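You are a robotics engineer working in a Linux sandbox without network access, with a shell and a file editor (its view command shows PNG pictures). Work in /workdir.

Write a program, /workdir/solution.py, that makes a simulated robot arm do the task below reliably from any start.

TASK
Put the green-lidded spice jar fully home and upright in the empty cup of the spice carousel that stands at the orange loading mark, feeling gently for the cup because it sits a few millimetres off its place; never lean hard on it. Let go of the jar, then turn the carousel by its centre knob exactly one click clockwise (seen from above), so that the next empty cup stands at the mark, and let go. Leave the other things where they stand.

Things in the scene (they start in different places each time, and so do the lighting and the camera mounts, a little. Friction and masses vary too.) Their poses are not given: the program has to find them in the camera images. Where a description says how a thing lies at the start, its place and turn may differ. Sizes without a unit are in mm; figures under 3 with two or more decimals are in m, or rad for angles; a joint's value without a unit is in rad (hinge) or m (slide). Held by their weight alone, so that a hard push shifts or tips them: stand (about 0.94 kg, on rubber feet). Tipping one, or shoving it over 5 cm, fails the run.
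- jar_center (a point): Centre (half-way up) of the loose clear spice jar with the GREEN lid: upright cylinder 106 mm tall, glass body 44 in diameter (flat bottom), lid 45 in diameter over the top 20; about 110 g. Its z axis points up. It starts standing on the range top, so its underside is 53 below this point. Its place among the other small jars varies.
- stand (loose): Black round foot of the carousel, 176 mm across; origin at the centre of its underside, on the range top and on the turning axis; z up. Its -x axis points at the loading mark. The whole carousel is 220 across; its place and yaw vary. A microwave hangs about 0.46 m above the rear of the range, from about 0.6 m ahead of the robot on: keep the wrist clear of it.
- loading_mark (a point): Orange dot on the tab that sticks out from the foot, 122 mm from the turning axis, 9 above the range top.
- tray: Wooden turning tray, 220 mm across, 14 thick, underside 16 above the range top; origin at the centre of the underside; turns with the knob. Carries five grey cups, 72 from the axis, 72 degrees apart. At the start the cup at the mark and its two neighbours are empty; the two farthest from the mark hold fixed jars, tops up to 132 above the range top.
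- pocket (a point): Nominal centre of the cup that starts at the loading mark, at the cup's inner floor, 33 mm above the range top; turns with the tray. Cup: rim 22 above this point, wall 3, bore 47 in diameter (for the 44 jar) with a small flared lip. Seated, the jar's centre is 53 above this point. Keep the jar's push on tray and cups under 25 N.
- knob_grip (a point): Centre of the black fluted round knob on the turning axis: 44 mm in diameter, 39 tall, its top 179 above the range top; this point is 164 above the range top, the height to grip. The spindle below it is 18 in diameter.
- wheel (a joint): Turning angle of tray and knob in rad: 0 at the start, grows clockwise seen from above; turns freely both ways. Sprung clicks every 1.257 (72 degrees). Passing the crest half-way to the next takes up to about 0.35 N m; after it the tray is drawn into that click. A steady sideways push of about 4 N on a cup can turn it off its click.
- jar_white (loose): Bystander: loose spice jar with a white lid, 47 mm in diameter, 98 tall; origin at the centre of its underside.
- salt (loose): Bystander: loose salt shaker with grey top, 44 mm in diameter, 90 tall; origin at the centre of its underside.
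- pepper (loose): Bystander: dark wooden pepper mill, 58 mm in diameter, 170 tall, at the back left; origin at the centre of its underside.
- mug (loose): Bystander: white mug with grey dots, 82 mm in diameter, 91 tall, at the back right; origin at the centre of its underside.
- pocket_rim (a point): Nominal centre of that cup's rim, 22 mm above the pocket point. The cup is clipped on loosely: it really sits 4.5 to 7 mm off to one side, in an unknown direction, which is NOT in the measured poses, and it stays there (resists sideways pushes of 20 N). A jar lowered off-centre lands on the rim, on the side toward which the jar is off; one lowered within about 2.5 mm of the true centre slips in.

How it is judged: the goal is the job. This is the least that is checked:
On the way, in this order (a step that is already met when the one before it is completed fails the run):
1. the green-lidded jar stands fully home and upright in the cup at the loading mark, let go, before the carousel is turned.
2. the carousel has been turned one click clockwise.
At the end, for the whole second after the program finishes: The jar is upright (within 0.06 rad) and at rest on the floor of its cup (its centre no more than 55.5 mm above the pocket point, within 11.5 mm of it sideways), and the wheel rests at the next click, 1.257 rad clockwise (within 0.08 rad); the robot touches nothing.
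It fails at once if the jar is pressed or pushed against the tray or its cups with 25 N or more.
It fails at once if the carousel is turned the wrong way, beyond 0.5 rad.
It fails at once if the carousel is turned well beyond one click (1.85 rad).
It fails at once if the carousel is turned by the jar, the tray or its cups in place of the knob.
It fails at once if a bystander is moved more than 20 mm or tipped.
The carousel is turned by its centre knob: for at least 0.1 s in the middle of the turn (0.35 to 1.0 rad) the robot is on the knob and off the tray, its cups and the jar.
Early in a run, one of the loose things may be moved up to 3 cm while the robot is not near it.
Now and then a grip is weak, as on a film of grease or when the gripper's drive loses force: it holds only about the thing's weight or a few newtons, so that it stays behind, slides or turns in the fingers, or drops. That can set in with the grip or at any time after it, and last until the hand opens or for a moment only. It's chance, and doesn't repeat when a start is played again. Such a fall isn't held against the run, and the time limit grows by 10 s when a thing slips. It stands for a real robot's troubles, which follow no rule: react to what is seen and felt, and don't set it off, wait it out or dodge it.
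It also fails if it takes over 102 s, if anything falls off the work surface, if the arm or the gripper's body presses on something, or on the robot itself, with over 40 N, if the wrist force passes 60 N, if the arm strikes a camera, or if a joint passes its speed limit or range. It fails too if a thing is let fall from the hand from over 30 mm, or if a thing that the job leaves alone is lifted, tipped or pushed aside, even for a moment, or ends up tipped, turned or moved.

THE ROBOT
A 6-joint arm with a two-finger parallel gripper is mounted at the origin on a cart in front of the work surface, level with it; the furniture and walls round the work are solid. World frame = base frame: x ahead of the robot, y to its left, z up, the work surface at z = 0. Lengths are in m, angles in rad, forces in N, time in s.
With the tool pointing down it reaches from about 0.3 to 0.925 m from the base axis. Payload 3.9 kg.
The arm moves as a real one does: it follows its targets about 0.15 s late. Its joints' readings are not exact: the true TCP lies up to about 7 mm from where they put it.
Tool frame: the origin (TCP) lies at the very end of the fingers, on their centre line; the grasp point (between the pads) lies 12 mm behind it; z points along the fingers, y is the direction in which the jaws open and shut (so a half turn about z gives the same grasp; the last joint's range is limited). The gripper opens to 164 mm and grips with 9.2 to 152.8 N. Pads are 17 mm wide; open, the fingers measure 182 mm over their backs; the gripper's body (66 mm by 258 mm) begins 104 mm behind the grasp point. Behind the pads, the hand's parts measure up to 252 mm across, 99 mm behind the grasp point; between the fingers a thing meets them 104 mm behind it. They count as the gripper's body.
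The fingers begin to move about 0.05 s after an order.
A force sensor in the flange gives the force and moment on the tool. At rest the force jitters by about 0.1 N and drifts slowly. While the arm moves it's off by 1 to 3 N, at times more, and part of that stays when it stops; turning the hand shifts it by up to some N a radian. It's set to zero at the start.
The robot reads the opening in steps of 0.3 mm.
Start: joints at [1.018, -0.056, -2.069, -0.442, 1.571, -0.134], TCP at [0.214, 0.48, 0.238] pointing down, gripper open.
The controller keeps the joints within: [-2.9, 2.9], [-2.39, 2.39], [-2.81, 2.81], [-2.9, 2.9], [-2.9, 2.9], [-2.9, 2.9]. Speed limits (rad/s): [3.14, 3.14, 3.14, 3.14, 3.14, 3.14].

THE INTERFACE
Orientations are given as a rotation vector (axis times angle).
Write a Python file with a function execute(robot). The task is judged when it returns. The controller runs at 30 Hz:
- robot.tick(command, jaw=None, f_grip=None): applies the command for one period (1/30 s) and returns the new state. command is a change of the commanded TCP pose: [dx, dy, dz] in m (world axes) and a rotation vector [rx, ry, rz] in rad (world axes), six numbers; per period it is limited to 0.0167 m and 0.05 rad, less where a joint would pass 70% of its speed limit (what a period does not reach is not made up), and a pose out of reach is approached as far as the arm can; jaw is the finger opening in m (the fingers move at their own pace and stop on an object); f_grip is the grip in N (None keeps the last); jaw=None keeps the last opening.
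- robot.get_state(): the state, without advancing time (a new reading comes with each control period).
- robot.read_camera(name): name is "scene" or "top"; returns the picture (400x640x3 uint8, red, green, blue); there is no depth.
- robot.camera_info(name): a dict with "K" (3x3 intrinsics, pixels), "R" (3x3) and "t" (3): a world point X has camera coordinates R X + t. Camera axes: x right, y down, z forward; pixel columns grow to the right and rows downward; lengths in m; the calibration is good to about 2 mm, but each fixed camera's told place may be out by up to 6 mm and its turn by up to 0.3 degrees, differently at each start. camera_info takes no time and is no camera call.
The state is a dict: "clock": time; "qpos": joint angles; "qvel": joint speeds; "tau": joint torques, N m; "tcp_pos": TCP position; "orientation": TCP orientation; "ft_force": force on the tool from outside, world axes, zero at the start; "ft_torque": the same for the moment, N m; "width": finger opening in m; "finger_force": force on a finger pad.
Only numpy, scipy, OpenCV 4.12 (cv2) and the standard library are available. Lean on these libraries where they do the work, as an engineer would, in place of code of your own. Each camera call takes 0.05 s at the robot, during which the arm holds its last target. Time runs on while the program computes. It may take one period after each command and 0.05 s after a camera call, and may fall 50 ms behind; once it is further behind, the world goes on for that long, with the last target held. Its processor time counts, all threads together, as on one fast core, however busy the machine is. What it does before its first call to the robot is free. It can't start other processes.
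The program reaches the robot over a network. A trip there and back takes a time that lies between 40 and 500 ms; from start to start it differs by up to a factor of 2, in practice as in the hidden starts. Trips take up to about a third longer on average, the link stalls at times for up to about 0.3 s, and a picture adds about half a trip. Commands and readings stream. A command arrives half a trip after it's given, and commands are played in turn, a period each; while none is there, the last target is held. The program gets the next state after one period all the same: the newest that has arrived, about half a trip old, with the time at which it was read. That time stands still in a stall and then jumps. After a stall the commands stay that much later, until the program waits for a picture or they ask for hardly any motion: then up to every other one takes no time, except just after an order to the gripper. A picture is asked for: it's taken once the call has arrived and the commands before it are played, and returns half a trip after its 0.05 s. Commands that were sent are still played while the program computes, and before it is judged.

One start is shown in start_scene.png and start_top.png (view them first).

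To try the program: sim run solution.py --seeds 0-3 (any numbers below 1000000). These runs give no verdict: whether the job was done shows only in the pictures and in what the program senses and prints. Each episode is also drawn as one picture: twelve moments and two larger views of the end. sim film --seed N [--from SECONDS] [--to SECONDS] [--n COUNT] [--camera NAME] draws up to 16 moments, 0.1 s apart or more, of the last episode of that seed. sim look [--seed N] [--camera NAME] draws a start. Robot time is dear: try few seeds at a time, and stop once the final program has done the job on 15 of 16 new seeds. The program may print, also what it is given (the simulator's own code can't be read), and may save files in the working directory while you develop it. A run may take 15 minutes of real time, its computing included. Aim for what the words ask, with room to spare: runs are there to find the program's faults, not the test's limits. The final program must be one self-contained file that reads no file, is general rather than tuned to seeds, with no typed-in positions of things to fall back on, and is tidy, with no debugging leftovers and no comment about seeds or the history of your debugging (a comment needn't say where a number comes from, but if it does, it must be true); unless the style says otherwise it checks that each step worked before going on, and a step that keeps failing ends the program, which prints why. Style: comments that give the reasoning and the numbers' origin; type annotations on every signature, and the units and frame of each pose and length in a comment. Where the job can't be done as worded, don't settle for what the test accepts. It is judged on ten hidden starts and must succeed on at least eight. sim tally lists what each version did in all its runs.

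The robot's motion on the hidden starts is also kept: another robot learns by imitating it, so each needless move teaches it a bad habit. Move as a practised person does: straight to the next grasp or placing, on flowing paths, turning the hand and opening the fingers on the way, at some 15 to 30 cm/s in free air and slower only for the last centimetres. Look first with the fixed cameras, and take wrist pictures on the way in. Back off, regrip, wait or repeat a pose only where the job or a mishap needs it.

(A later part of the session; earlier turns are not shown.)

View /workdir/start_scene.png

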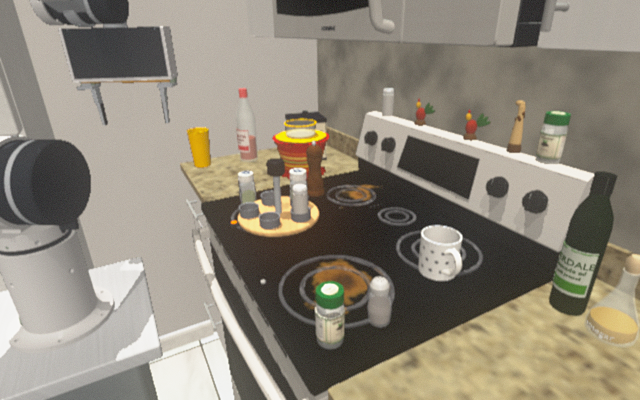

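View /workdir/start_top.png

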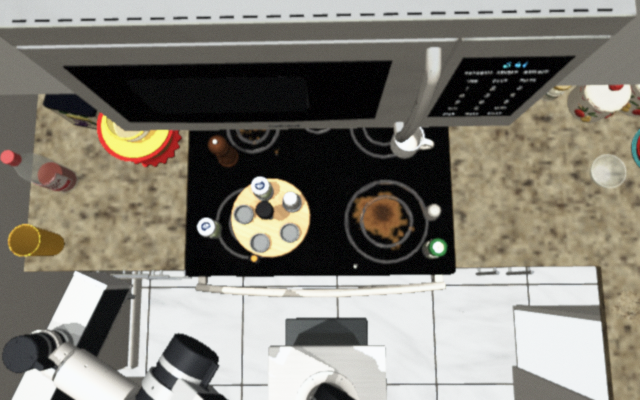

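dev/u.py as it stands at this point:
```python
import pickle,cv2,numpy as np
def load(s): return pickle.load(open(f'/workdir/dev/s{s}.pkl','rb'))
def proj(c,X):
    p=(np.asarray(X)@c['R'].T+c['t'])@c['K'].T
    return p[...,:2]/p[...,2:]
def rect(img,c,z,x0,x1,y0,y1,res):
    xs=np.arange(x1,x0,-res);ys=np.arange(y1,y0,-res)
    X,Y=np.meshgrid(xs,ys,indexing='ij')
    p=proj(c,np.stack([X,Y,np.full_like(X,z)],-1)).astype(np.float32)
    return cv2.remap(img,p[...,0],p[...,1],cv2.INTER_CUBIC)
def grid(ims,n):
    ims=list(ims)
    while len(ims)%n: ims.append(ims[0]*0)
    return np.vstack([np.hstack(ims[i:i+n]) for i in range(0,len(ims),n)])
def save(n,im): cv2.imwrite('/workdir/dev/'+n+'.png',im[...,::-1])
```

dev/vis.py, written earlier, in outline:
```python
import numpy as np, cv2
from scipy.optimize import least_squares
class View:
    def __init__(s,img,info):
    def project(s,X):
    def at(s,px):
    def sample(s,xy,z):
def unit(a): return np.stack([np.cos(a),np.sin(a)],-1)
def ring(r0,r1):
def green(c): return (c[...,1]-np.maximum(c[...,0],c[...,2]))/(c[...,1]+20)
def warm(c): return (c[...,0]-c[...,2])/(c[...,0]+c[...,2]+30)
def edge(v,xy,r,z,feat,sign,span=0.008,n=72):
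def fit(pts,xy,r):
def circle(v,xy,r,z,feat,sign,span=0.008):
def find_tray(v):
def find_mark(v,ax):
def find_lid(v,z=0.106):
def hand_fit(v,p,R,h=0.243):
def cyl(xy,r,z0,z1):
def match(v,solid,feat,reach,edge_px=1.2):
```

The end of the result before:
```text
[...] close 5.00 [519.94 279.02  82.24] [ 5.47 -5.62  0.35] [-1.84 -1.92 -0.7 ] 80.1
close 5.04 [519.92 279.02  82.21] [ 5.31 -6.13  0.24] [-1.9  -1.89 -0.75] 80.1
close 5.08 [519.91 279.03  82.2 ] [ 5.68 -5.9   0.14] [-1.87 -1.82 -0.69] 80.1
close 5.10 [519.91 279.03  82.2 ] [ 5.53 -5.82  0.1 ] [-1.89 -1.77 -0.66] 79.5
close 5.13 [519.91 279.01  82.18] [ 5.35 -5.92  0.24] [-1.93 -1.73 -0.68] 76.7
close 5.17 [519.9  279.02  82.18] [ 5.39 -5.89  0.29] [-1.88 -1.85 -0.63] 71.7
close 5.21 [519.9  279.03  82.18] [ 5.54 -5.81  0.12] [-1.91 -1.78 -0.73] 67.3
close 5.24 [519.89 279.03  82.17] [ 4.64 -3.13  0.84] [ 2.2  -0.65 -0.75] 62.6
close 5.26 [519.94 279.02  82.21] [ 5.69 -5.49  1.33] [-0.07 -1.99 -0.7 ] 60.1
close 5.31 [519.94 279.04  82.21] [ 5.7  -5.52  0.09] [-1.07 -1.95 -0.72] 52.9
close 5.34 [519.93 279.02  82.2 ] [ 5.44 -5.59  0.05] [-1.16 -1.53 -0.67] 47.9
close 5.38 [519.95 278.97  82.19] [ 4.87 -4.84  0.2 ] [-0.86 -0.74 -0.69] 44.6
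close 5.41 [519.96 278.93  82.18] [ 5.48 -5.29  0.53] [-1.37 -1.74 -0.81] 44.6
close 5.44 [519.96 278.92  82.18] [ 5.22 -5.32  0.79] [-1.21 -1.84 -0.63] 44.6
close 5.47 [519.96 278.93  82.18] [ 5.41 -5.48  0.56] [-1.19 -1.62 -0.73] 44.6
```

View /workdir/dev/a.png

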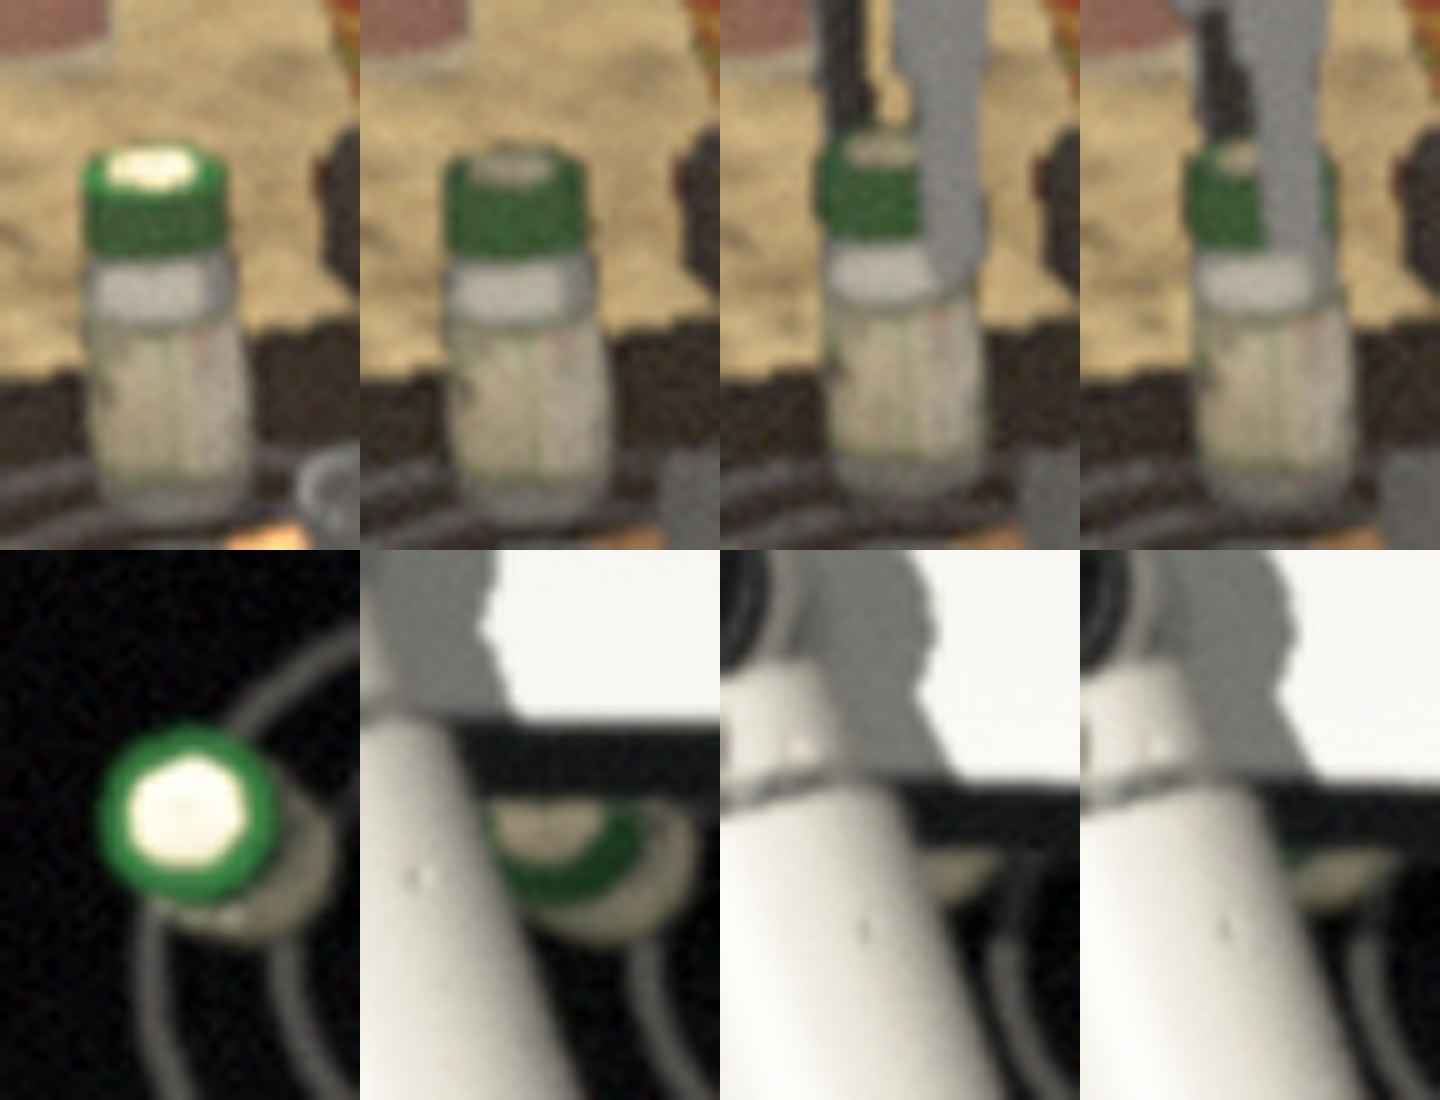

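```bash
cd /workdir/dev; python3 - <<'E'
from u import *
from vis import *
np.set_printoptions(precision=4,suppress=True,linewidth=200)
log=pickle.load(open('ex0.pkl','rb'))[0]+pickle.load(open('ex3.pkl','rb'))[0]
Q=np.array([l[3]['qpos'] for l in log]);T=np.array([l[3]['tcp_pos'] for l in log])
r=np.cos(Q[:,0])*T[:,0]+np.sin(Q[:,0])*T[:,1]
a2,a3,a4=Q[:,1],Q[:,1]-Q[:,2],Q[:,1]-Q[:,2]+Q[:,3]-np.pi/2
def f(p): return np.r_[p[0]*np.sin(a2)+p[1]*np.sin(a3)+p[2]*np.cos(a4)-0.3*np.sin(a4)-r,p[3]+p[0]*np.cos(a2)+p[1]*np.cos(a3)-p[2]*np.sin(a4)-T[:,2]]
o=least_squares(f,[.4,.35,.2,0]);print(o.x,np.abs(o.fun).max()); a,b,c,d=o.x
for x,z,be in [(0.41,0.113,0),(0.41,0.113,0.2),(0.41,0.113,0.3),(0.39,0.113,0.3),(0.33,0.2,0),(0.36,0.08,0),(0.45,0.02,0.6),(0.5,0.1,0.7)]:
    rr=np.sqrt(x*x-0.07**2)-0.3*np.sin(be)-c*np.cos(be); zz=z+0.3*np.cos(be)-c*np.sin(be)-(d+0.3)
    print(x,z,be,'q3',-np.arccos((rr*rr+zz*zz-a*a-b*b)/(2*a*b)))
log=pickle.load(open('ex0.pkl','rb'))[0]
F=np.array([l[3]['ft_force'] for l in log]);M=np.array([l[3]['ft_torque'] for l in log]);Z=np.array([l[3]['tcp_pos'][2] for l in log])
for t,(i,j) in [((545,590),(610,650)),((545,590),(650,700))]:
    print(F[i:j].mean(0)-F[t[0]:t[1]].mean(0),M[i:j].mean(0)-M[t[0]:t[1]].mean(0),Z[i:j].mean()-0.055)
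x=F[545:590]-F[545:590].mean(0);print(x.std(0),[np.mean(x[k:]*x[:-k])/x.var() for k in (1,2,3,5,8)],M[545:590].std(0))
ims=[]
for s in range(16):
    v=View(*load(s)['top']);c=v.sample(GRID,0.095)
    m=((c.min(-1)>115)&(c.max(-1)-c.min(-1)<0.25*c.max(-1))).astype(np.uint8)
    m=cv2.morphologyEx(m,cv2.MORPH_OPEN,np.ones((6,6),np.uint8))
    c[m>0]=(255,0,255);ims.append(c[::-1,::-1].astype(np.uint8))
save('a',grid(ims,4))
E
```

View /workdir/dev/a.png

```text
[ 0.423   0.3556  0.2227 -0.0318] 4.003397966528821e-05
0.41 0.113 0 q3 -2.560983744697177
0.41 0.113 0.2 q3 -2.7719783817324473
0.41 0.113 0.3 q3 -2.8793245453155905
0.39 0.113 0.3 q3 -2.9328447060345813
0.33 0.2 0 q3 -2.503763763608478
0.36 0.08 0 q3 -2.7312408826086934
0.45 0.02 0.6 q3 -2.77701531901441
0.5 0.1 0.7 q3 -2.7794177208007906
[ 0.8397 -1.8459  0.4398] [-0.503  -0.3774 -0.0039] 0.07495075589433953
[ 1.2918 -2.5821  0.7207] [-0.722  -0.5581 -0.0071] 0.06625293948558914
[0.2977 0.2688 0.3627] [np.float64(0.3773775391952368), np.float64(0.2085121356343174), np.float64(0.07131805130457486), np.float64(0.11838004383056568), np.float64(-0.11463221991909858)] [0.007  0.0104 0.0047]
```

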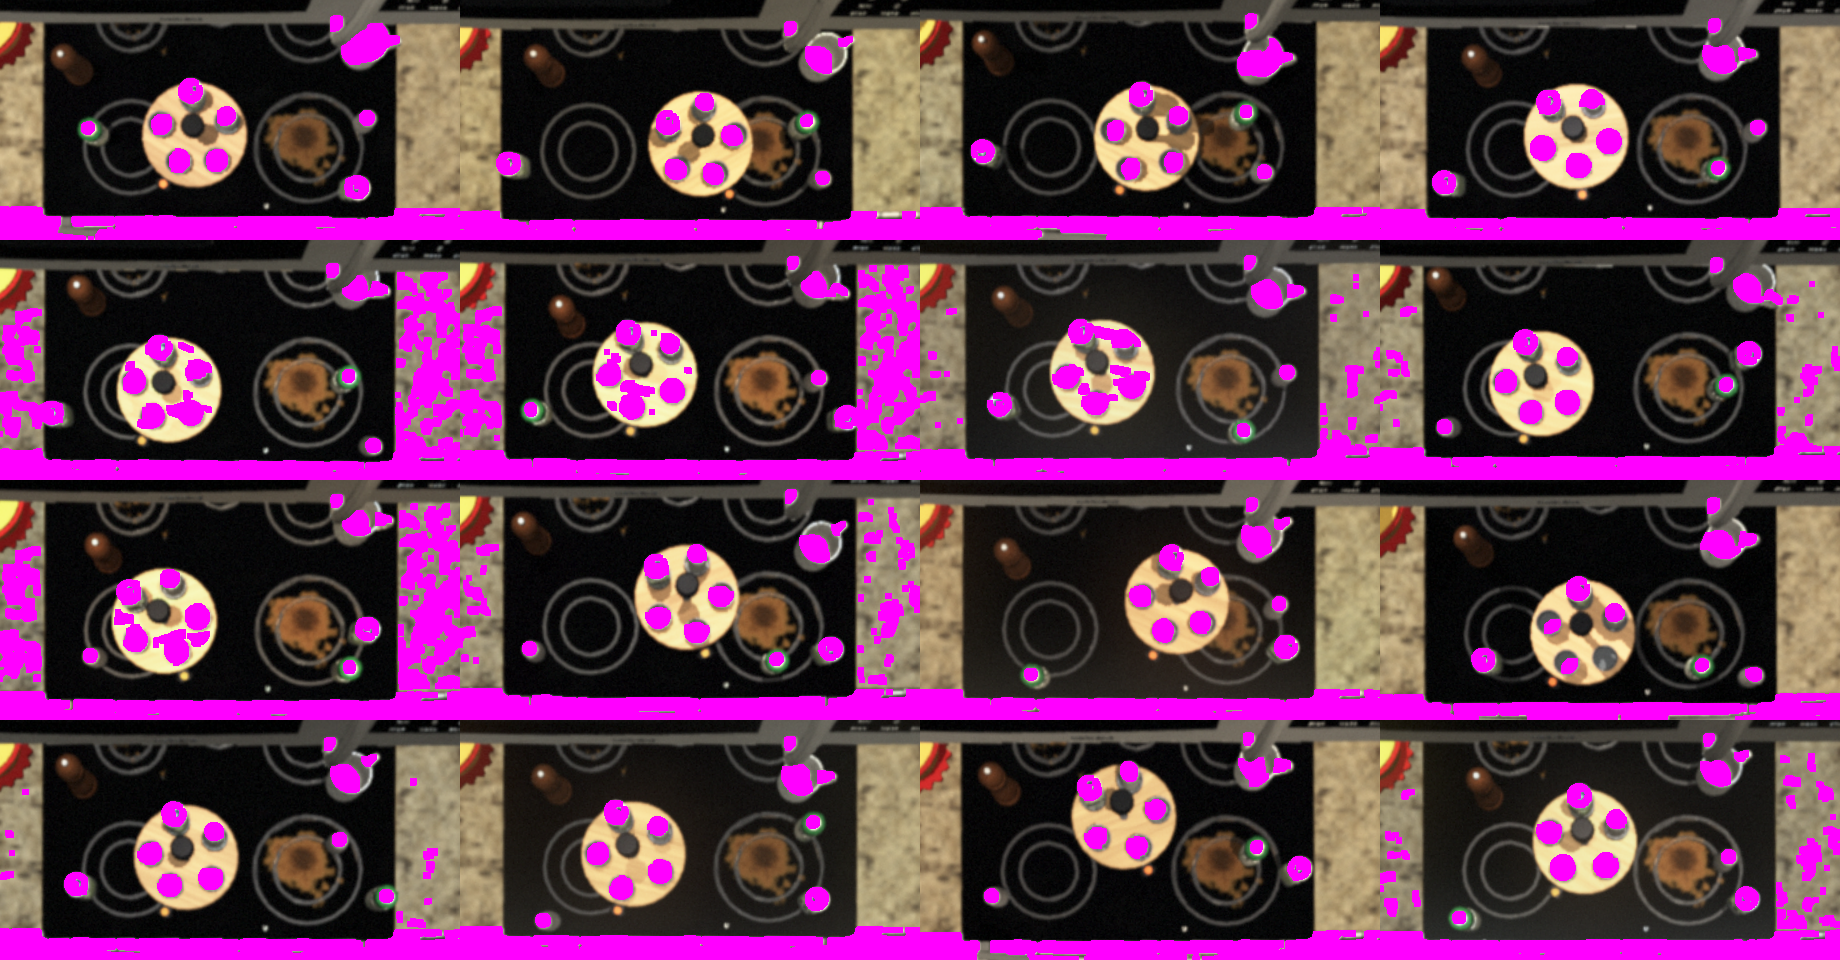

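```bash
cd /workdir; cat > solution.py <<'E'
"""Seat the green-lidded jar in the carousel's loading cup, then turn the carousel one click.

Units are m, rad, N and s throughout. Two frames are in use, both with x ahead, y left, z up:
  * the arm frame: the base frame as the joint readings give it;
  * the map frame: the base frame as the top camera gives it.
They differ by up to about a centimetre, more than the pads or the cup allow, so the top camera
also measures where the hand is before each fine move. The scene camera, which can see under the
hand, is used for changes only (a thing was moved, the jar slid), so its own errors cancel.
"""
from __future__ import annotations

from dataclasses import dataclass
from typing import Any, Callable

import cv2
import numpy as np
from scipy.ndimage import convolve1d, uniform_filter1d
from scipy.spatial.transform import Rotation

cv2.setNumThreads(1)  # the processor time of all threads counts

Array = np.ndarray
Feature = Callable[[Array], Array]  # colours (..., 3) -> how much they look like a thing

# Sizes and heights above the range top [m], from the task's description.
JAR_HEIGHT, LID_RADIUS, LID_HEIGHT = 0.106, 0.0225, 0.020
TRAY_RADIUS, TRAY_BOTTOM, TRAY_TOP = 0.110, 0.016, 0.030
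CUP_ORBIT, CUP_RADIUS, CUP_FLOOR, CUP_RIM = 0.072, 0.0265, 0.033, 0.055
MARK_ORBIT, MARK_HEIGHT = 0.122, 0.009
CLICK = 2 * np.pi / 5  # [rad]

# The hand [m, tool frame]. Its top was triangulated from the two cameras.
GRASP_BACK = 0.012  # TCP to grasp point
HAND_TOP, HAND_HALF = 0.250, (0.032, 0.129)  # the body's white top: behind grasp point; half size
SENSOR_BACK = 0.240  # grasp point to force sensor, from moment / force in sideways contacts
WRIST_BACK = 0.300  # grasp point to the part of the wrist that is level with the microwave
WRIST_MAX_X = 0.510  # [m, arm frame] keeps the wrist 3 cm short of the microwave's handle

# Heights of the grasp point [m, arm frame].
JAR_GRIP_Z = 0.092  # the pads span the whole lid, and the jar hangs upright of itself
HOVER_Z = 0.146  # finger tips 28 mm over the lid: so near that the last look stays true
KNOB_GRIP_Z = 0.166  # finger tips 15 mm above the seated jar
CLEAR_Z = 0.212  # finger tips above the knob

OPEN, SHUT = 0.068, 0.030  # [m] jaw orders: 11 mm to spare on each side; well inside any grip
JAR_FORCE = 10.0  # [N] ample for 110 g, yet the jar slides in the pads before it presses hard
KNOB_FORCE = 45.0  # [N] gives three times the click's 0.35 N m even at a friction of 0.5
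FAST, SLOW = 0.26, 0.10  # [m/s] in free air; on the last centimetres
PERIOD = 1 / 30  # [s]

# The arm yields only about 1 mm per 8 N and the link is slow, so no reaction to a force comes in
# time. While feeling, the target therefore never leads the last known height by more than LEAD,
# which caps the push near 11 N however late the readings are.
LEAD = 0.0014  # [m]
TOUCH = 2.5  # [N] seven times the noise of the vertical force
CAPTURE = 0.0028  # [m] the jar slips in when it is lowered this near the cup's centre

# The range top [m, map frame], as a grid of (x, y) on which things are searched for.
CELL = 0.002
GRID = np.stack(np.meshgrid(np.arange(0.32, 0.76, CELL), np.arange(-0.44, 0.44, CELL),
                            indexing="ij"), axis=-1)


class Failure(Exception):
    """The job cannot go on."""


class Mishap(Exception):
    """A step went wrong in a way that a fresh look and another try may mend."""


def unit(angle: float | Array) -> Array:
    """Horizontal unit vector(s) at `angle` [rad] from +x."""
    return np.stack([np.cos(angle), np.sin(angle)], axis=-1)


def bearing(vector: Array) -> float:
    """Angle [rad] of a vector's horizontal part from +x."""
    return float(np.arctan2(vector[1], vector[0]))


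def wrap(angle: float) -> float:
    """The same angle [rad] within +-pi."""
    return (angle + np.pi) % (2 * np.pi) - np.pi


def nearest_on_leg(points: Array, start: Array, end: Array) -> Array:
    """For each of `points`, the nearest point of the straight leg (all [m], one frame)."""
    leg = end - start
    share = np.clip((points - start) @ leg / max(leg @ leg, 1e-12), 0, 1)
    return start + np.multiply.outer(share, leg)


# ---------------------------------------------------------------------------------------- vision

def greenness(rgb: Array) -> Array:
    """1 on the lid, lit or shaded; 0 on grey, yellow and brown."""
    excess = rgb[..., 1] - np.maximum(rgb[..., 0], rgb[..., 2])
    return np.clip(excess / (rgb[..., 1] + 20) / 0.25, 0, 1)


def greyness(rgb: Array) -> Array:
    """Higher on a cup than on the wood round it; a ratio, so that shadows matter little."""
    return (rgb[..., 2] - rgb[..., 0]) / (rgb[..., 0] + rgb[..., 2] + 30)


def woodiness(rgb: Array) -> Array:
    """1 on the tray, lit or shaded; 0 on the black range top and on grey."""
    return np.clip((rgb[..., 0] - rgb[..., 2]) / 60, 0, 1)


def redness(rgb: Array) -> Array:
    """Plain brightness of the red channel, which gives the tray's sharpest edge from above."""
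    return rgb[..., 0] / 255


def whiteness(rgb: Array) -> Array:
    """Near 1 on white things only."""
    return rgb.min(axis=-1) / 255


def cylinder(centre: Array, radius: float, bottom: float, top: float) -> Array:
    """Points (n, 3) on both rims of an upright cylinder [m, map frame]."""
    rim = centre + radius * unit(np.linspace(0, 2 * np.pi, 48, endpoint=False))
    return np.vstack([np.column_stack([rim, np.full(len(rim), z)]) for z in (bottom, top)])


def lid_shape(centre: Array, base: float) -> Array:
    """The lid of a jar whose underside is at height `base` [m, map frame]."""
    return cylinder(centre, LID_RADIUS, base + JAR_HEIGHT - LID_HEIGHT, base + JAR_HEIGHT)


def tray_shape(axis: Array) -> Array:
    """The tray about `axis` [m, map frame]."""
    return cylinder(axis, TRAY_RADIUS, TRAY_BOTTOM, TRAY_TOP)


def cup_shape(centre: Array) -> Array:
    """The cup at `centre` [m, map frame]."""
    return cylinder(centre, CUP_RADIUS, TRAY_TOP, CUP_RIM)


def ring_mean(plan: Array, inner: float, outer: float) -> Array:
    """Mean of a picture on GRID over a ring (radii [m]) about each cell."""
    n = int(outer / CELL) + 1
    radius = np.hypot(*np.mgrid[-n:n + 1, -n:n + 1]) * CELL
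    ring = ((radius >= inner) & (radius <= outer)).astype(np.float32)
    return cv2.filter2D(plan.astype(np.float32), -1, ring / ring.sum())


class View:
    """One picture with its camera's calibration."""

    ZOOM = 4  # outlines are matched at a quarter of a pixel

    def __init__(self, robot: Any, name: str) -> None:
        self.rgb = robot.read_camera(name).astype(np.float32)
        info = robot.camera_info(name)
        self.K, self.R, self.t = (np.asarray(info[key], float) for key in "KRt")
        self.eye = -self.R.T @ self.t  # [m, base frame]

    def project(self, points: Array) -> Array:
        """Pixels (column, row) of points (..., 3) [m, base frame]."""
        rays = (points @ self.R.T + self.t) @ self.K.T
        return rays[..., :2] / rays[..., 2:]

    def colours(self, places: Array, height: float) -> Array:
        """Colours at places (rows, columns, 2) on a level plane [m, base frame]."""
        pixels = self.project(np.insert(places, 2, height, axis=-1)).astype(np.float32)
        return cv2.remap(self.rgb, pixels, None, cv2.INTER_LINEAR, borderMode=cv2.BORDER_REPLICATE)

    def match(self, shape: Array, feature: Feature, reach: int) -> tuple[Array, float]:
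        """Shift [pixels, up to `reach`] that lays a convex shape's outline on the picture.

        `shape` is (n, 3) [m, base frame]. Only the step across the outline counts, so a partly
        hidden thing is still found. The score is about 0.7 for a whole, unit step.
        """
        pixels = self.project(shape)
        corner = np.floor(pixels.min(axis=0)) - 4
        size = (np.ceil(pixels.max(axis=0)) + 4 - corner).astype(int)
        mask = np.zeros(size[::-1] * self.ZOOM, np.uint8)
        hull = cv2.convexHull(np.round((pixels - corner) * self.ZOOM * 16).astype(np.int32))
        mask = cv2.fillConvexPoly(mask, hull, 255, cv2.LINE_AA, shift=4).astype(np.float32)
        step = (cv2.GaussianBlur(mask, (0, 0), 0.4 * self.ZOOM)
                - cv2.GaussianBlur(mask, (0, 0), 1.2 * self.ZOOM))
        to_picture = np.column_stack([np.eye(2) / self.ZOOM, corner - reach])
        patch = cv2.warpAffine(self.rgb, to_picture, ((size + 2 * reach) * self.ZOOM).tolist(),
                               flags=cv2.INTER_LINEAR | cv2.WARP_INVERSE_MAP,
                               borderMode=cv2.BORDER_REPLICATE)
        scores = cv2.matchTemplate(feature(patch), 2 * step / np.abs(step).sum(), cv2.TM_CCORR)
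        _, best, _, peak = cv2.minMaxLoc(scores)
        # The centroid of the peak's tip resolves it finer than the search step.
        tip = np.clip(scores - 0.95 * best, 0, None)
        rows, columns = np.indices(tip.shape)
        tip *= np.hypot(columns - peak[0], rows - peak[1]) < self.ZOOM
        if tip.sum() > 0:
            peak = np.array([(tip * columns).sum(), (tip * rows).sum()]) / tip.sum()
        return np.asarray(peak) / self.ZOOM - reach, best

    def metres(self, shape: Array, shift: Array, axes: Array = np.eye(3)[:2]) -> Array:
        """How far [m] along two axes (base frame; x and y) a shape moves for a pixel shift."""
        centre = shape.mean(axis=0)
        slope = (self.project(centre + 1e-3 * axes) - self.project(centre)).T / 1e-3
        return np.linalg.solve(slope, shift)

    def offset(self, shape: Array, feature: Feature, reach: int) -> tuple[Array, float]:
        """Horizontal offset [m, base frame] of a thing from `shape`, and the match's score."""
        shift, score = self.match(shape, feature, reach)
        return self.metres(shape, shift), score


@dataclass
class Carousel:
    """Where the carousel stands."""

    axis: Array  # (x, y) of the turning axis [m, map frame]
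    cup: Array  # (x, y) of the loading cup's true centre [m, map frame]
    mark: float  # bearing of the loading mark from the axis [rad]


def find_axis(top: View) -> Array:
    """(x, y) of the turning axis [m, map frame]: the centre of a bright ring on black."""
    plan = top.colours(GRID, TRAY_TOP)
    wood = (plan[..., 0] > 110) & (greyness(plan) < -0.08)
    fit = ring_mean(wood, 0.100, 0.108) - ring_mean(wood, 0.113, 0.122)
    if fit.max() < 0.4:
        raise Failure("the carousel is not in view")
    axis = GRID[np.unravel_index(fit.argmax(), fit.shape)]
    return axis + top.offset(cylinder(axis, TRAY_RADIUS, TRAY_TOP - 0.002, TRAY_TOP), redness, 3)[0]


def find_carousel(top: View) -> Carousel:
    """The carousel, from a top picture in which its three front cups are empty."""
    axis = find_axis(top)
    # The mark is a narrow orange peak on its orbit; a burner's brown stain is a broad one.
    angles = np.radians(np.arange(0, 360, 0.5))
    orbits = MARK_ORBIT + np.array([-0.003, 0, 0.003])
    colours = top.colours(axis + unit(angles)[:, None] * orbits[:, None], MARK_HEIGHT).mean(axis=1)
    orange = uniform_filter1d(colours[:, 0] - colours[:, 2], 9, mode="wrap")
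    orange -= np.maximum(np.roll(orange, 14), np.roll(orange, -14))
    if orange.max() < 40:
        raise Failure("the loading mark is not in view")
    mark = float(angles[orange.argmax()])
    # Shadows pull all cups' outlines the same way by up to 3 mm. The two neighbours sit at their
    # nominal places, so their apparent offset is that pull, and it is taken off.
    places = axis + CUP_ORBIT * unit(mark + CLICK * np.array([0, -1, 1]))
    own, left, right = (top.offset(cup_shape(place), greyness, 4)[0] for place in places)
    return Carousel(axis, places[0] + own - (left + right) / 2, mark)


def find_lid(top: View, base: float) -> Array | None:
    """(x, y) [m, map frame] of the upright jar if its underside is at height `base` [m]."""
    plan = top.colours(GRID, base + JAR_HEIGHT)
    green = greenness(plan)
    fit = ring_mean(green, 0.016, 0.021) - ring_mean(green, 0, 0.009)  # a ring round a pale label
    if fit.max() < 0.6:
        return None
    place = GRID[np.unravel_index(fit.argmax(), fit.shape)]
    label = cylinder(place, 0.0145, base + JAR_HEIGHT, base + JAR_HEIGHT)
    return place + top.offset(label, redness, 2)[0]


def find_clutter(top: View, jar: Array, axis: Array) -> Array:
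    """Points (n, 2) [m, map frame] on the pale tops of the salt, the white jar and the mug."""
    plan = top.colours(GRID, 0.095)
    pale = (plan.min(axis=-1) > 115) & (np.ptp(plan, axis=-1) < 0.25 * plan.max(axis=-1))
    pale = cv2.morphologyEx(pale.astype(np.uint8), cv2.MORPH_OPEN, np.ones((6, 6), np.uint8))
    points = GRID[pale > 0]
    on_range = (points[:, 0] > 0.36) & (np.abs(points[:, 1]) < 0.355)  # not floor or counter
    return points[on_range & (np.linalg.norm(points - jar, axis=1) > 0.03)
                  & (np.linalg.norm(points - axis, axis=1) > TRAY_RADIUS + 0.015)]


# ---------------------------------------------------------------------------------------- motion

def pose(place: Array, height: float, yaw: float, lean: float) -> Array:
    """A hand pose: the grasp point's x, y, z [m, arm frame], then yaw and lean [rad].

    At yaw 0 the jaws shut along y. Lean tips the wrist back about the jaws' axis, which leaves
    the pads flat on an upright cylinder.
    """
    return np.array([place[0], place[1], height, yaw, lean])


def attitude(hand: Array) -> Rotation:
    """Tool orientation (arm frame) of a hand pose."""
    return Rotation.from_euler("ZYX", [hand[3], -hand[4], np.pi])


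def lean_for(place: Array, yaw: float) -> float:
    """Least lean [rad] that keeps the wrist off the microwave at `place` [m, arm frame]."""
    return float(np.arcsin(np.clip((place[0] - WRIST_MAX_X) / (WRIST_BACK * np.cos(yaw)), 0, 0.4)))


class Arm:
    """The robot, with the commanded hand pose kept track of."""

    def __init__(self, robot: Any) -> None:
        self.robot = robot
        self.state = robot.get_state()
        self.readings = [self.state]  # each reading once, however long the link stalls
        self.tcp = np.array(self.state["tcp_pos"])  # commanded [m, arm frame]
        self.rotation = Rotation.from_rotvec(self.state["orientation"])  # commanded
        self.target = np.array([*self.position, bearing(self.rotation.apply([1, 0, 0])), 0.0])

    @property
    def position(self) -> Array:
        """The grasp point as last read [m, arm frame]."""
        back = Rotation.from_rotvec(self.state["orientation"]).apply([0, 0, -GRASP_BACK])
        return self.state["tcp_pos"] + back

    def step(self, hand: Array, jaw: float | None = None, force: float | None = None) -> None:
        """Command a hand pose for one period, with a jaw opening [m] and grip [N] if given."""
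        rotation = attitude(hand)
        tcp = hand[:3] + rotation.apply([0, 0, GRASP_BACK])
        turn = (rotation * self.rotation.inv()).as_rotvec()
        self.state = self.robot.tick([*(tcp - self.tcp), *turn], jaw=jaw, f_grip=force)
        self.target, self.tcp, self.rotation = hand.copy(), tcp, rotation
        if self.state["clock"] > self.readings[-1]["clock"]:
            self.readings.append(self.state)

    def wait(self, done: Callable[[], bool], limit: float) -> bool:
        """Hold still until `done`, for at most `limit` [s]; say whether it came true."""
        for _ in range(round(limit / PERIOD)):
            if done():
                return True
            self.step(self.target)
        return done()

    def gather(self, count: int) -> None:
        """Hold still for `count` fresh readings."""
        wanted = len(self.readings) + count
        self.wait(lambda: len(self.readings) >= wanted, count * PERIOD + 1.0)

    def settle(self, within: float) -> None:
        """Hold still until the hand is `within` [m] of its target."""
        if not self.wait(lambda: np.linalg.norm(self.position - self.target[:3]) < within, 2.0):
            raise Failure("the arm does not reach its target")

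    def path(self, legs: list[tuple[Array, float]], blend: float = 0.4) -> Array:
        """Hand poses, one a period, along legs (end pose, speed [m/s]) from the present target.

        Averaging over `blend` [s] rounds the corners and eases the start and the end.
        """
        corners, times = [self.target], [0.0]
        for end, speed in legs:
            change = end - corners[-1]
            turning = np.linalg.norm(change[3:]) / 1.1  # [rad/s] well under the command limit
            times.append(times[-1] + max(np.linalg.norm(change[:3]) / speed, turning, 1e-3))
            corners.append(end)
        clock = np.arange(-blend / 2, times[-1] + blend / 2 + PERIOD, PERIOD)
        poses = np.column_stack([np.interp(clock, times, part) for part in np.transpose(corners)])
        window = np.hanning(2 * round(blend / 2 / PERIOD) + 1)
        return convolve1d(poses, window / window.sum(), axis=0, mode="nearest")[1:]

    def move(self, legs: list[tuple[Array, float]], jaw: float | None = None, blend: float = 0.4,
             check: Callable[[], None] = lambda: None) -> None:
        """Run along `legs` in one flowing motion; `check` may raise to stop it."""
        for hand in self.path(legs, blend):
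            self.step(hand, jaw)
            jaw = None
            check()

    def look(self, camera: str) -> View:
        """Take a picture, and the reading that goes with it."""
        view = View(self.robot, camera)
        self.state = self.robot.get_state()
        return view

    def wrench(self, count: int) -> Array:
        """Mean force [N] and moment [N m] (arm frame) of the last `count` readings."""
        return np.mean([[*r["ft_force"], *r["ft_torque"]] for r in self.readings[-count:]], axis=0)

    def lever(self, below: float) -> Array:
        """From the sensor to the point `below` [m] under the grasp point [m, arm frame]."""
        return self.rotation.apply([0, 0, SENSOR_BACK]) - [0, 0, below]

    def give_way(self, load: Array, below: float, slack: float, rate: float) -> Array:
        """Sideways step [m, arm frame] that eases a push acting `below` [m] the grasp point.

        The push is worked out from the moment in `load`, which on this long lever is ten times
        less noisy than the force. What exceeds `slack` [N] is followed at `rate` [m/s per N].
        """
        lever = self.lever(below)
        push = (np.array([load[4], -load[3]]) + lever[:2] * load[2]) / lever[2]
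        size = max(float(np.linalg.norm(push)), 1e-6)
        return push / size * np.clip(size - slack, 0, 5) * rate * PERIOD

    def grip(self, force: float) -> bool:
        """Shut the jaws with `force` [N]; say whether they hold a 44 to 45 mm thing firmly."""
        self.step(self.target, SHUT, force)
        self.wait(lambda: self.state["width"] < 0.038 or self.firm(force), 1.2)
        return self.firm(force)

    def firm(self, force: float) -> bool:
        """Whether the jaws press on a jar-sized thing with most of `force` [N]."""
        return 0.040 < self.state["width"] < 0.048 and self.state["finger_force"] > 0.7 * force

    def release(self) -> None:
        """Open the jaws, and wait until they are clear of what they held."""
        self.step(self.target, OPEN)
        if not self.wait(lambda: self.state["width"] > 0.050, 2.0):
            raise Failure("the jaws do not open")

    def map_offset(self, top: View) -> Array:
        """Map frame minus arm frame (x, y) [m] about here, from the hand's white top."""
        rotation = Rotation.from_rotvec(self.state["orientation"])
        corners = np.array([[sx * HAND_HALF[0], sy * HAND_HALF[1], -HAND_TOP]
                            for sx in (-1, 1) for sy in (-1, 1)])
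        offset, score = top.offset(self.position + rotation.apply(corners), whiteness, 10)
        if score < 0.15:
            raise Failure("the top camera does not show the hand")
        return offset


# ------------------------------------------------------------------------------------------- job

class Job:
    """The steps of the task and what is known of the scene."""

    def __init__(self, robot: Any) -> None:
        self.arm = Arm(robot)
        self.offset = np.zeros(2)  # map frame minus arm frame [m]
        top, scene = self.arm.look("top"), self.arm.look("scene")
        self.first = self.carousel = find_carousel(top)
        # Where the scene camera shows these, against where the map puts them [pixels].
        self.tray_bias = scene.match(tray_shape(self.first.axis), woodiness, 12)[0]
        self.cup_bias = self.tray_bias + self.cup_shift(scene, self.first.cup, self.tray_bias)
        self.find_jar(top, scene)

    @staticmethod
    def cup_shift(scene: View, cup: Array, bias: Array) -> Array:
        """Shift [pixels] of the cup near `cup` [m, map frame] beyond the known `bias` [pixels]."""
        shape = cup_shape(cup)
        return scene.match(shape + [*scene.metres(shape, bias), 0], greyness, 3)[0]

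    def find_jar(self, top: View, scene: View) -> None:
        """Locate the loose jar and its neighbours in two pictures with the arm out of the way."""
        jar = find_lid(top, 0.0)
        if jar is None:
            raise Failure("no upright green-lidded jar is in view")
        self.jar = jar  # (x, y) [m, map frame]
        self.clutter = find_clutter(top, jar, self.carousel.axis)
        self.lid_bias, self.lid_score = scene.match(lid_shape(jar, 0.0), greenness, 9)

    def follow_carousel(self, scene: View) -> None:
        """Update the carousel's place if it has been moved since the first look."""
        shape = tray_shape(self.first.axis)
        shift, score = scene.match(shape, woodiness, 24)
        moved = scene.metres(shape, shift - self.tray_bias)
        if score > 0.15 and np.linalg.norm(self.first.axis + moved - self.carousel.axis) > 0.002:
            cup = self.first.cup + moved  # it may have been turned as well, so find the cup anew
            cup = cup + scene.metres(cup_shape(cup), self.cup_shift(scene, cup, self.cup_bias))
            self.carousel = Carousel(self.first.axis + moved, cup, self.first.mark)
            print(f"The carousel has been moved by {np.linalg.norm(moved) * 1e3:.0f} mm.")

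    def skirt(self, start: Array, end: Array, clearance: float) -> list[Array]:
        """The pose, if one is needed, that takes a leg round the front of the knob.

        `start` and `end` are hand poses; `clearance` [m] is kept from the turning axis.
        """
        axis = self.carousel.axis - self.offset
        nearest = nearest_on_leg(axis, start[:2], end[:2])
        share = np.linalg.norm(nearest - start[:2]) / np.linalg.norm(end[:2] - start[:2])
        if np.linalg.norm(nearest - axis) >= clearance or not 0.05 < share < 0.9:
            return []
        side = unit(bearing(end - start) + np.pi / 2)
        via = start + share * (end - start)
        via[:2] = axis - np.sign(side[0]) * side * clearance
        return [via]

    def stand_back(self) -> None:
        """Withdraw to where the arm hides nothing on the range top."""
        arm = self.arm
        above = arm.target.copy()
        above[2] = max(above[2], HOVER_Z + CUP_FLOOR)
        arm.move([(above, FAST), (pose([0.31, above[1]], CLEAR_Z, 0, 0), FAST)], jaw=OPEN)

    def grasp_yaw(self) -> float:
        """Yaw [rad] for picking that keeps the fingers away from the jar's neighbours."""
        # A slightly negative yaw shuts the jaws along the scene camera's line of sight, so they
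        # centre the jar in the one direction in which that camera measures poorly.
        yaws = np.linspace(-0.7, 0.7, 29)
        cost = np.abs(yaws + 0.1) * (0.06 if self.jar[0] > WRIST_MAX_X else 0.02)
        if len(self.clutter):
            across = (OPEN / 2 + 0.005) * unit(yaws + np.pi / 2)
            fingers = self.jar + np.stack([across, -across])
            room = np.linalg.norm(fingers[:, :, None] - self.clutter, axis=-1).min(axis=(0, 2))
            cost -= np.minimum(room, 0.045)  # enough even if a neighbour is moved by 3 cm
        return float(yaws[cost.argmin()])

    def pick(self) -> None:
        """Go to the jar, look once more from just above it, and grip its lid."""
        arm, yaw = self.arm, self.grasp_yaw()
        # The lean is kept as far as the cup, where the folded elbow allows no more than this.
        most = np.clip((np.linalg.norm(self.carousel.cup) - 0.36) / WRIST_BACK, 0, 0.2)
        lean = min(max(lean_for(self.jar, yaw), lean_for(self.carousel.cup, 0)), most)
        hover = pose(self.jar - self.offset, HOVER_Z, yaw, lean)
        arm.move([(hand, FAST) for hand in [*self.skirt(arm.target, hover, 0.14), hover]], jaw=OPEN)
        scene = arm.look("scene")
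        self.offset = arm.map_offset(arm.look("top"))
        self.follow_carousel(scene)

        shape = lid_shape(self.jar, 0.0)
        shift, score = scene.match(shape, greenness, 30)
        if min(score, self.lid_score) > 0.15:
            moved = scene.metres(shape, shift - self.lid_bias)
            if np.linalg.norm(shift - self.lid_bias) > 1.0:  # less is only the hand's shadow
                self.jar = self.jar + moved
                print(f"The jar has been moved by {np.linalg.norm(moved) * 1e3:.0f} mm.")
        place = self.jar - self.offset
        arm.move([(pose(place, HOVER_Z - 0.012, yaw, lean), SLOW),
                  (pose(place, JAR_GRIP_Z, yaw, lean), SLOW)], blend=0.3)
        if not arm.grip(JAR_FORCE):
            raise Mishap("the jaws got no firm hold of the jar")

    def check_held(self) -> None:
        """Raise a Mishap if the jaws have shut on nothing."""
        if self.arm.state["width"] < 0.040:
            raise Mishap("the jar slipped out of the fingers")

    def carry(self) -> None:
        """Take the jar to a point just above and outside the loading cup."""
        arm, carousel = self.arm, self.carousel
        # Jaws roughly across the radius leave room for the knob. Staying 20 mm outside the cup
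        # clears the knob even if the carousel was moved; 27 mm above, even if the jar slid down.
        end = pose(carousel.cup + 0.020 * unit(carousel.mark) - self.offset,
                   JAR_GRIP_Z + CUP_RIM + 0.027, 0.5 * wrap(carousel.mark - np.pi), arm.target[4])
        lifted = arm.target.copy()
        lifted[2] = end[2]
        route = [lifted, *self.skirt(lifted, end, 0.115), end]
        clutter = self.clutter - self.offset
        if any((np.linalg.norm(clutter - nearest_on_leg(clutter, a[:2], b[:2]), axis=1) < 0.06).any()
               for a, b in zip(route, route[1:])):
            route = [pose(hand, CLEAR_Z, hand[3], hand[4]) for hand in route] + [end]
        arm.move([(hand, FAST) for hand in route], check=self.check_held)

    def jar_in_hand(self, scene: View) -> tuple[Array, float]:
        """The held jar's centre line (x, y) and underside, from the grasp point [m, arm frame]."""
        here = self.arm.position
        shape = lid_shape(here[:2] + self.offset, here[2] - JAR_GRIP_Z)
        shift, score = scene.match(shape, greenness, 20)
        if score < 0.1:
            raise Mishap("the jar is not seen in the hand")
        # The jaws fix the jar sideways, so it can only be off along the pads or in height.
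        along = unit(self.arm.target[3])
        aside, rise = scene.metres(shape, shift - self.tray_bias, np.array([[*along, 0], [0, 0, 1]]))
        print(f"in hand {aside * 1e3:.1f} {rise * 1e3:.1f} score {score:.2f} offset {self.offset * 1e3}")
        # Less than 2 mm is within the measurement's own error.
        aside, rise = (value if abs(value) > 0.002 else 0.0 for value in (aside, rise))
        return aside * along, JAR_GRIP_Z - rise

    def feel_down(self, lowest: float, tare: Array, hang: float, speed: float | None = None) -> bool:
        """Lower the grasp point to `lowest` [m, arm frame]; say whether it was stopped sooner.

        Without a `speed` [m/s] the descent is held to LEAD. The jar's underside is `hang` [m]
        below the grasp point; `tare` is the wrench in free air.
        """
        arm = self.arm
        for _ in range(round(8 / PERIOD)):
            self.check_held()
            load = arm.wrench(2) - tare
            if load[2] > TOUCH:
                return True
            hand = arm.target.copy()
            if speed is None:
                if arm.position[2] < lowest:
                    return False
                hand[2] = np.clip(arm.position[2] - LEAD, hand[2] - 0.0005, hand[2])
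            else:
                if hand[2] <= lowest:
                    return False
                hand[2] = max(hand[2] - speed * PERIOD, lowest)
            hand[:2] += arm.give_way(load, hang, slack=0.4, rate=0.0015)
            arm.step(hand)
        raise Failure("the arm does not go down")

    def rim_contact(self, tare: Array, hang: float) -> Array:
        """Where the rim bears on the jar's underside, from its centre (x, y) [m, arm frame]."""
        self.arm.gather(12)
        load = self.arm.wrench(8) - tare
        lever = self.arm.lever(hang)
        point = (np.array([-load[4], load[3]]) + lever[2] * load[:2]) / max(load[2], TOUCH)
        print("rim", np.round(load, 3), np.round((point - lever[:2]) * 1e3, 1))
        return point - lever[:2]

    def seat(self) -> None:
        """Feel for the cup, lower the jar to its floor and let go."""
        arm = self.arm
        arm.settle(0.003)
        scene = arm.look("scene")
        here = arm.state
        self.offset = arm.map_offset(arm.look("top"))
        arm.state = here
        self.follow_carousel(scene)
        aside, hang = self.jar_in_hand(scene)
        yaw, lean = arm.target[3:]
        rim, floor = CUP_RIM + hang, CUP_FLOOR + hang  # heights of the grasp point [m, arm frame]
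        first = aim = self.carousel.cup - self.offset - aside

        # Belief over where the hand must be for the jar to slip in [m, arm frame].
        spots = first + np.stack(np.mgrid[-24:25, -24:25], axis=-1) * 0.0005
        belief = (1 + np.sum((spots - first) ** 2, axis=-1) / 0.004 ** 2) ** -2.0
        captured = cv2.getStructuringElement(cv2.MORPH_ELLIPSE, (11, 11)).astype(float)

        arm.move([(pose(aim, rim + 0.012, yaw, lean), SLOW), (pose(aim, rim + 0.003, yaw, lean), SLOW / 2)],
                 blend=0.3, check=self.check_held)
        for _ in range(10):
            arm.settle(0.0025)
            tare = arm.wrench(4)
            if not self.feel_down(rim - 0.003, tare, hang):
                self.feel_down(floor + 0.003, tare, hang, speed=0.03)
                landed = self.feel_down(floor - 0.004, tare, hang)
                print("floor", landed, (arm.position[2] - floor) * 1e3, (arm.target[:2] - first) * 1e3)
                if arm.position[2] < floor + 0.006:
                    break
            rim = arm.position[2]
            floor = rim - (CUP_RIM - CUP_FLOOR)
            # The jar is off towards the side on which the rim bears, about 15 mm from its centre;
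            # the sensor's noise blurs that point by about as much.
            contact = self.rim_contact(tare, hang)
            off = aim - spots
            distance = np.linalg.norm(off, axis=-1) + 1e-9
            belief *= np.exp(np.clip(off @ contact / distance * 0.015 / 0.012 ** 2, -2, 2))
            belief *= np.where(distance < CAPTURE, 0.03, 1)
            chance = cv2.filter2D(belief, -1, captured)
            clear = pose(aim, rim + 0.002, yaw, lean)
            aim = spots[np.unravel_index(chance.argmax(), chance.shape)]
            arm.move([(clear, 0.02), (pose(aim, clear[2], yaw, lean), 0.02)], blend=0.2,
                     check=self.check_held)
            arm.gather(6)
        else:
            raise Failure("the jar does not go into the cup")
        self.offset = self.offset - (arm.target[:2] - first)
        arm.release()

    def turn(self, angle: float) -> None:
        """Grip the knob, turn it clockwise by `angle` [rad], let go and withdraw."""
        arm = self.arm
        axis = self.carousel.axis - self.offset
        # Turning evenly about yaw 0 keeps the lean pointing away from the microwave throughout.
        yaw = angle / 2
        lean = lean_for(axis, yaw)
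        above = arm.target.copy()
        above[2] = KNOB_GRIP_Z + 0.004
        # The open fingers slide on from the side, which keeps the hand below the microwave.
        beside = pose(axis - 0.055 * unit(yaw), above[2], yaw, lean)
        arm.move([(above, FAST), (beside, FAST), (pose(axis, KNOB_GRIP_Z, yaw, lean), SLOW)], jaw=OPEN)
        arm.settle(0.003)
        tare = arm.wrench(3)
        if arm.grip(KNOB_FORCE):
            end = arm.target - [0, 0, 0, angle, 0]
            eased = np.zeros(2)  # [m, arm frame] the hand gives way, so the stand is not pushed
            for hand in arm.path([(end, FAST)], blend=0.5):
                eased += arm.give_way(arm.wrench(2) - tare, 0.0, slack=1.2, rate=0.0008)
                hand[:2] += eased
                arm.step(hand)
            arm.gather(5)
        arm.release()
        yaw = arm.target[3]
        arm.move([(pose(axis - 0.055 * unit(yaw), KNOB_GRIP_Z + 0.015, yaw, lean), FAST),
                  (pose([max(0.31, axis[0] - 0.19), axis[1] + 0.03], CLEAR_Z, 0, 0), FAST)])

    def turned(self) -> float:
        """How far [rad] the seated jar has gone round clockwise, as the top camera shows it."""
        self.arm.settle(0.02)
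        top = self.arm.look("top")
        axis, jar = find_axis(top), find_lid(top, CUP_FLOOR)
        if jar is None or abs(np.linalg.norm(jar - axis) - CUP_ORBIT) > 0.012:
            raise Failure("the jar is not seen in its cup")
        return wrap(bearing(self.carousel.cup - self.carousel.axis) - bearing(jar - axis))

    def run(self) -> None:
        """Do the task, trying a step again after a mishap."""
        for _ in range(4):
            try:
                self.pick()
                self.carry()
                self.seat()
                break
            except Mishap as mishap:
                print(f"Looking again: {mishap}.")
                self.arm.release()
                self.stand_back()
                top, scene = self.arm.look("top"), self.arm.look("scene")
                self.follow_carousel(scene)
                self.find_jar(top, scene)
        else:
            raise Failure("the jar could not be brought to the cup")
        turned = 0.0
        for _ in range(3):
            self.turn(CLICK - turned)
            turned = self.turned()
            if abs(turned - CLICK) < 0.07:
                print(f"Done: the jar is seated and the carousel is turned by {turned:.2f} rad.")
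                return
            print(f"The carousel stands at {turned:.2f} rad, not at the next click.")
        raise Failure("the carousel could not be turned one click")


def execute(robot: Any) -> None:
    """Entry point."""
    try:
        Job(robot).run()
    except Failure as failure:
        print(f"Stopped: {failure}.")
E
cat > dev/wrap.py <<'E'

_execute=execute
def execute(robot):
    import pickle,hashlib,sys,traceback
    class W:
        log=[];pics=[]
        def tick(s,c,jaw=None,f_grip=None):
            st=robot.tick(c,jaw=jaw,f_grip=f_grip)
            f=sys._getframe(1);names=[]
            while f and f.f_code.co_name!='run': names.append(f.f_code.co_name);f=f.f_back
            s.log.append(('.'.join(names[:0:-1]),np.array(c),jaw,st));return st
        def get_state(s): return robot.get_state()
        def camera_info(s,n): return robot.camera_info(n)
        def read_camera(s,n):
            im=robot.read_camera(n);s.pics.append((n,im,robot.camera_info(n),robot.get_state()));return im
    w=W()
    try: _execute(w)
    except Exception: print(traceback.format_exc())
    k=hashlib.md5(robot.camera_info('top')['t'].tobytes()).hexdigest()[:6]
    pickle.dump((w.log,w.pics),open(f'/workdir/dev/run_{k}.pkl','wb'));print('KEY',k)
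E
cat > dev/go.sh <<'E'
#!/bin/bash
# usage: go.sh seeds [extra.py]
cd /workdir; cat solution.py $2 dev/wrap.py > dev/rec.py
sim run dev/rec.py --seeds $1 > dev/last.log; cat dev/last.log >> dev/all.log
python3 - <<'P'
import re,os
t=open('/workdir/dev/last.log').read()
for blk in re.split(r'(?m)^(?=seed \d+: )',t):
    m=re.match(r'seed (\d+): .*?KEY (\w+)',blk,re.S)
    if m: os.rename(f'/workdir/dev/run_{m[2]}.pkl',f'/workdir/dev/r{m[1]}.pkl')
print('\n'.join(l for l in t.splitlines() if 'KEY' not in l and 'printed:' not in l).replace("(forces smoothed over 0.04 s; joint_speed as a share of its limit)",""))
P
E
chmod +x dev/go.sh
cat > dev/show.py <<'E'
import sys,pickle,numpy as np
np.set_printoptions(precision=1,suppress=True,linewidth=220)
log,pics=pickle.load(open(f'/workdir/dev/r{sys.argv[1]}.pkl','rb'))
t0,t1,n=float(sys.argv[2]),float(sys.argv[3]),int(sys.argv[4])
cmd=pics[0][3]['tcp_pos']+np.cumsum([l[1][:3] for l in log],0)
for i,(t,c,j,s) in enumerate(log):
    if i%n==0 and t0<=s['clock']<=t1: print('%-22s %.2f'%(t[:22],s['clock']),s['tcp_pos']*1e3,(cmd[i]-s['tcp_pos'])*1e3,s['ft_force'],s['ft_torque']*100,'w%.1f f%.1f'%(s['width']*1e3,s['finger_force']))
E
cd dev; python3 - <<'E'
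import sys; sys.path.insert(0,'/workdir')
from u import *
import solution as S,time
np.set_printoptions(precision=1,suppress=True,linewidth=220)
st=pickle.load(open('ex0.pkl','rb'))[1][0][2]
class R:
    def __init__(s,d): s.d=d
    def read_camera(s,n): return s.d[n][0]
    def camera_info(s,n): return s.d[n][1]
    def get_state(s): return st
for s in range(16):
    t=time.process_time();J=S.Job(R(load(s)));c=J.carousel
    print(s,c.axis*1e3,'%.1f'%(1e3*np.linalg.norm(c.cup-c.axis-0.072*S.unit(c.mark))),J.jar*1e3,J.tray_bias,J.cup_bias,J.lid_bias,'%.2f yaw %.2f t %.2f'%(J.lid_score,J.grasp_yaw(),time.process_time()-t))
for p in pickle.load(open('ex0.pkl','rb'))[1][1:]+pickle.load(open('ex3.pkl','rb'))[1][1:]:
    st=p[2];a=S.Arm(R(p[1]));print(p[0],a.map_offset(a.look('top'))*1e3)
E
```

```text
0 [518.   71.5] 6.4 [519.8 278.8] [-1.1 -1.8] [-1.4 -2.3] [-0.4 -1.7] 0.39 yaw -0.10 t 0.08
1 [498.8 -24.3] 6.6 [ 533.7 -234.5] [4.1 1. ] [4.  0.2] [5.8 1.5] 0.62 yaw -0.10 t 0.08
2 [511.5   5.4] 6.2 [ 552.3 -192.5] [-3.3 -0. ] [-4.  -0.2] [-4.4 -0.1] 0.62 yaw -0.10 t 0.08
3 [514.1  69.2] 5.4 [ 441.3 -217.1] [-1.1 -0.6] [-0.5 -1.6] [-2.6 -1.3] 0.81 yaw -0.10 t 0.07
4 [486.1 125.9] 5.3 [ 504.2 -237.8] [ 0.2 -1. ] [-0.2 -1.5] [ 2.4 -1. ] 0.78 yaw -0.10 t 0.08
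5 [519.2  92.5] 6.3 [437.1 312.5] [ 0.4 -0.7] [ 0.6 -1.4] [-0.2  0.4] 0.64 yaw -0.10 t 0.08
6 [524.   98.9] 4.1 [ 396.2 -188.1] [-0.7 -2.4] [-0.7 -2.7] [-1.  -2.9] 0.85 yaw -0.10 t 0.08
7 [499.4 141.5] 6.8 [ 487.4 -232.5] [-1.1 -0.3] [-1.  -0.8] [-2.   0.7] 0.78 yaw -0.10 t 0.07
8 [506.1 135.5] 5.4 [ 401.8 -240.4] [ 1.5 -0.8] [ 1.9 -1.5] [ 1.4 -1.5] 0.87 yaw -0.10 t 0.08
9 [555.8   5.1] 7.0 [ 417.3 -174.7] [-4.  -1.3] [-4.1 -1.4] [-5.4  0.6] 0.69 yaw -0.10 t 0.08
10 [546.2 -58.5] 5.0 [388.3 233.7] [ 1.  -2.3] [ 0.7 -2.8] [-0.4 -2. ] 0.41 yaw -0.10 t 0.08
11 [482.2  55.1] 7.3 [ 406.4 -184.8] [1.  0.3] [ 1. -0.] [1.5 0.8] 0.67 yaw -0.10 t 0.08
12 [513.3  90.3] 6.7 [ 424.8 -313. ] [0.7 1.2] [0.2 0.7] [2.3 3.6] 0.83 yaw 0.40 t 0.07
13 [519.4 117.6] 4.8 [ 571.1 -247. ] [-2.  -0.2] [-2.4 -0.8] [-3.  -0.2] 0.65 yaw -0.10 t 0.07
14 [599.6  53. ] 5.0 [ 521.6 -214.2] [ 0.2 -1.1] [ 0.3 -1.6] [-0.  -0.3] 0.81 yaw -0.10 t 0.07
15 [546.3  51.7] 5.3 [381.7 296.2] [1.9 0.1] [ 1.3 -0.6] [1.3 0.2] 0.62 yaw -0.10 t 0.08
above [6.  0.9]
around [6.5 1.3]
closed [6.4 1.2]
lifted [6.  0.8]
overcup [6.  1.2]
end [6.1 0.8]
cal0 [ 2.1 -2.9]
cal1 [ 1.9 -3.1]
cal2 [ 3.2 -3.5]
above [ 2.9 -3.7]
around [ 3.2 -4.3]
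closed [ 3.2 -4.3]
lifted [ 3.  -3.5]
```

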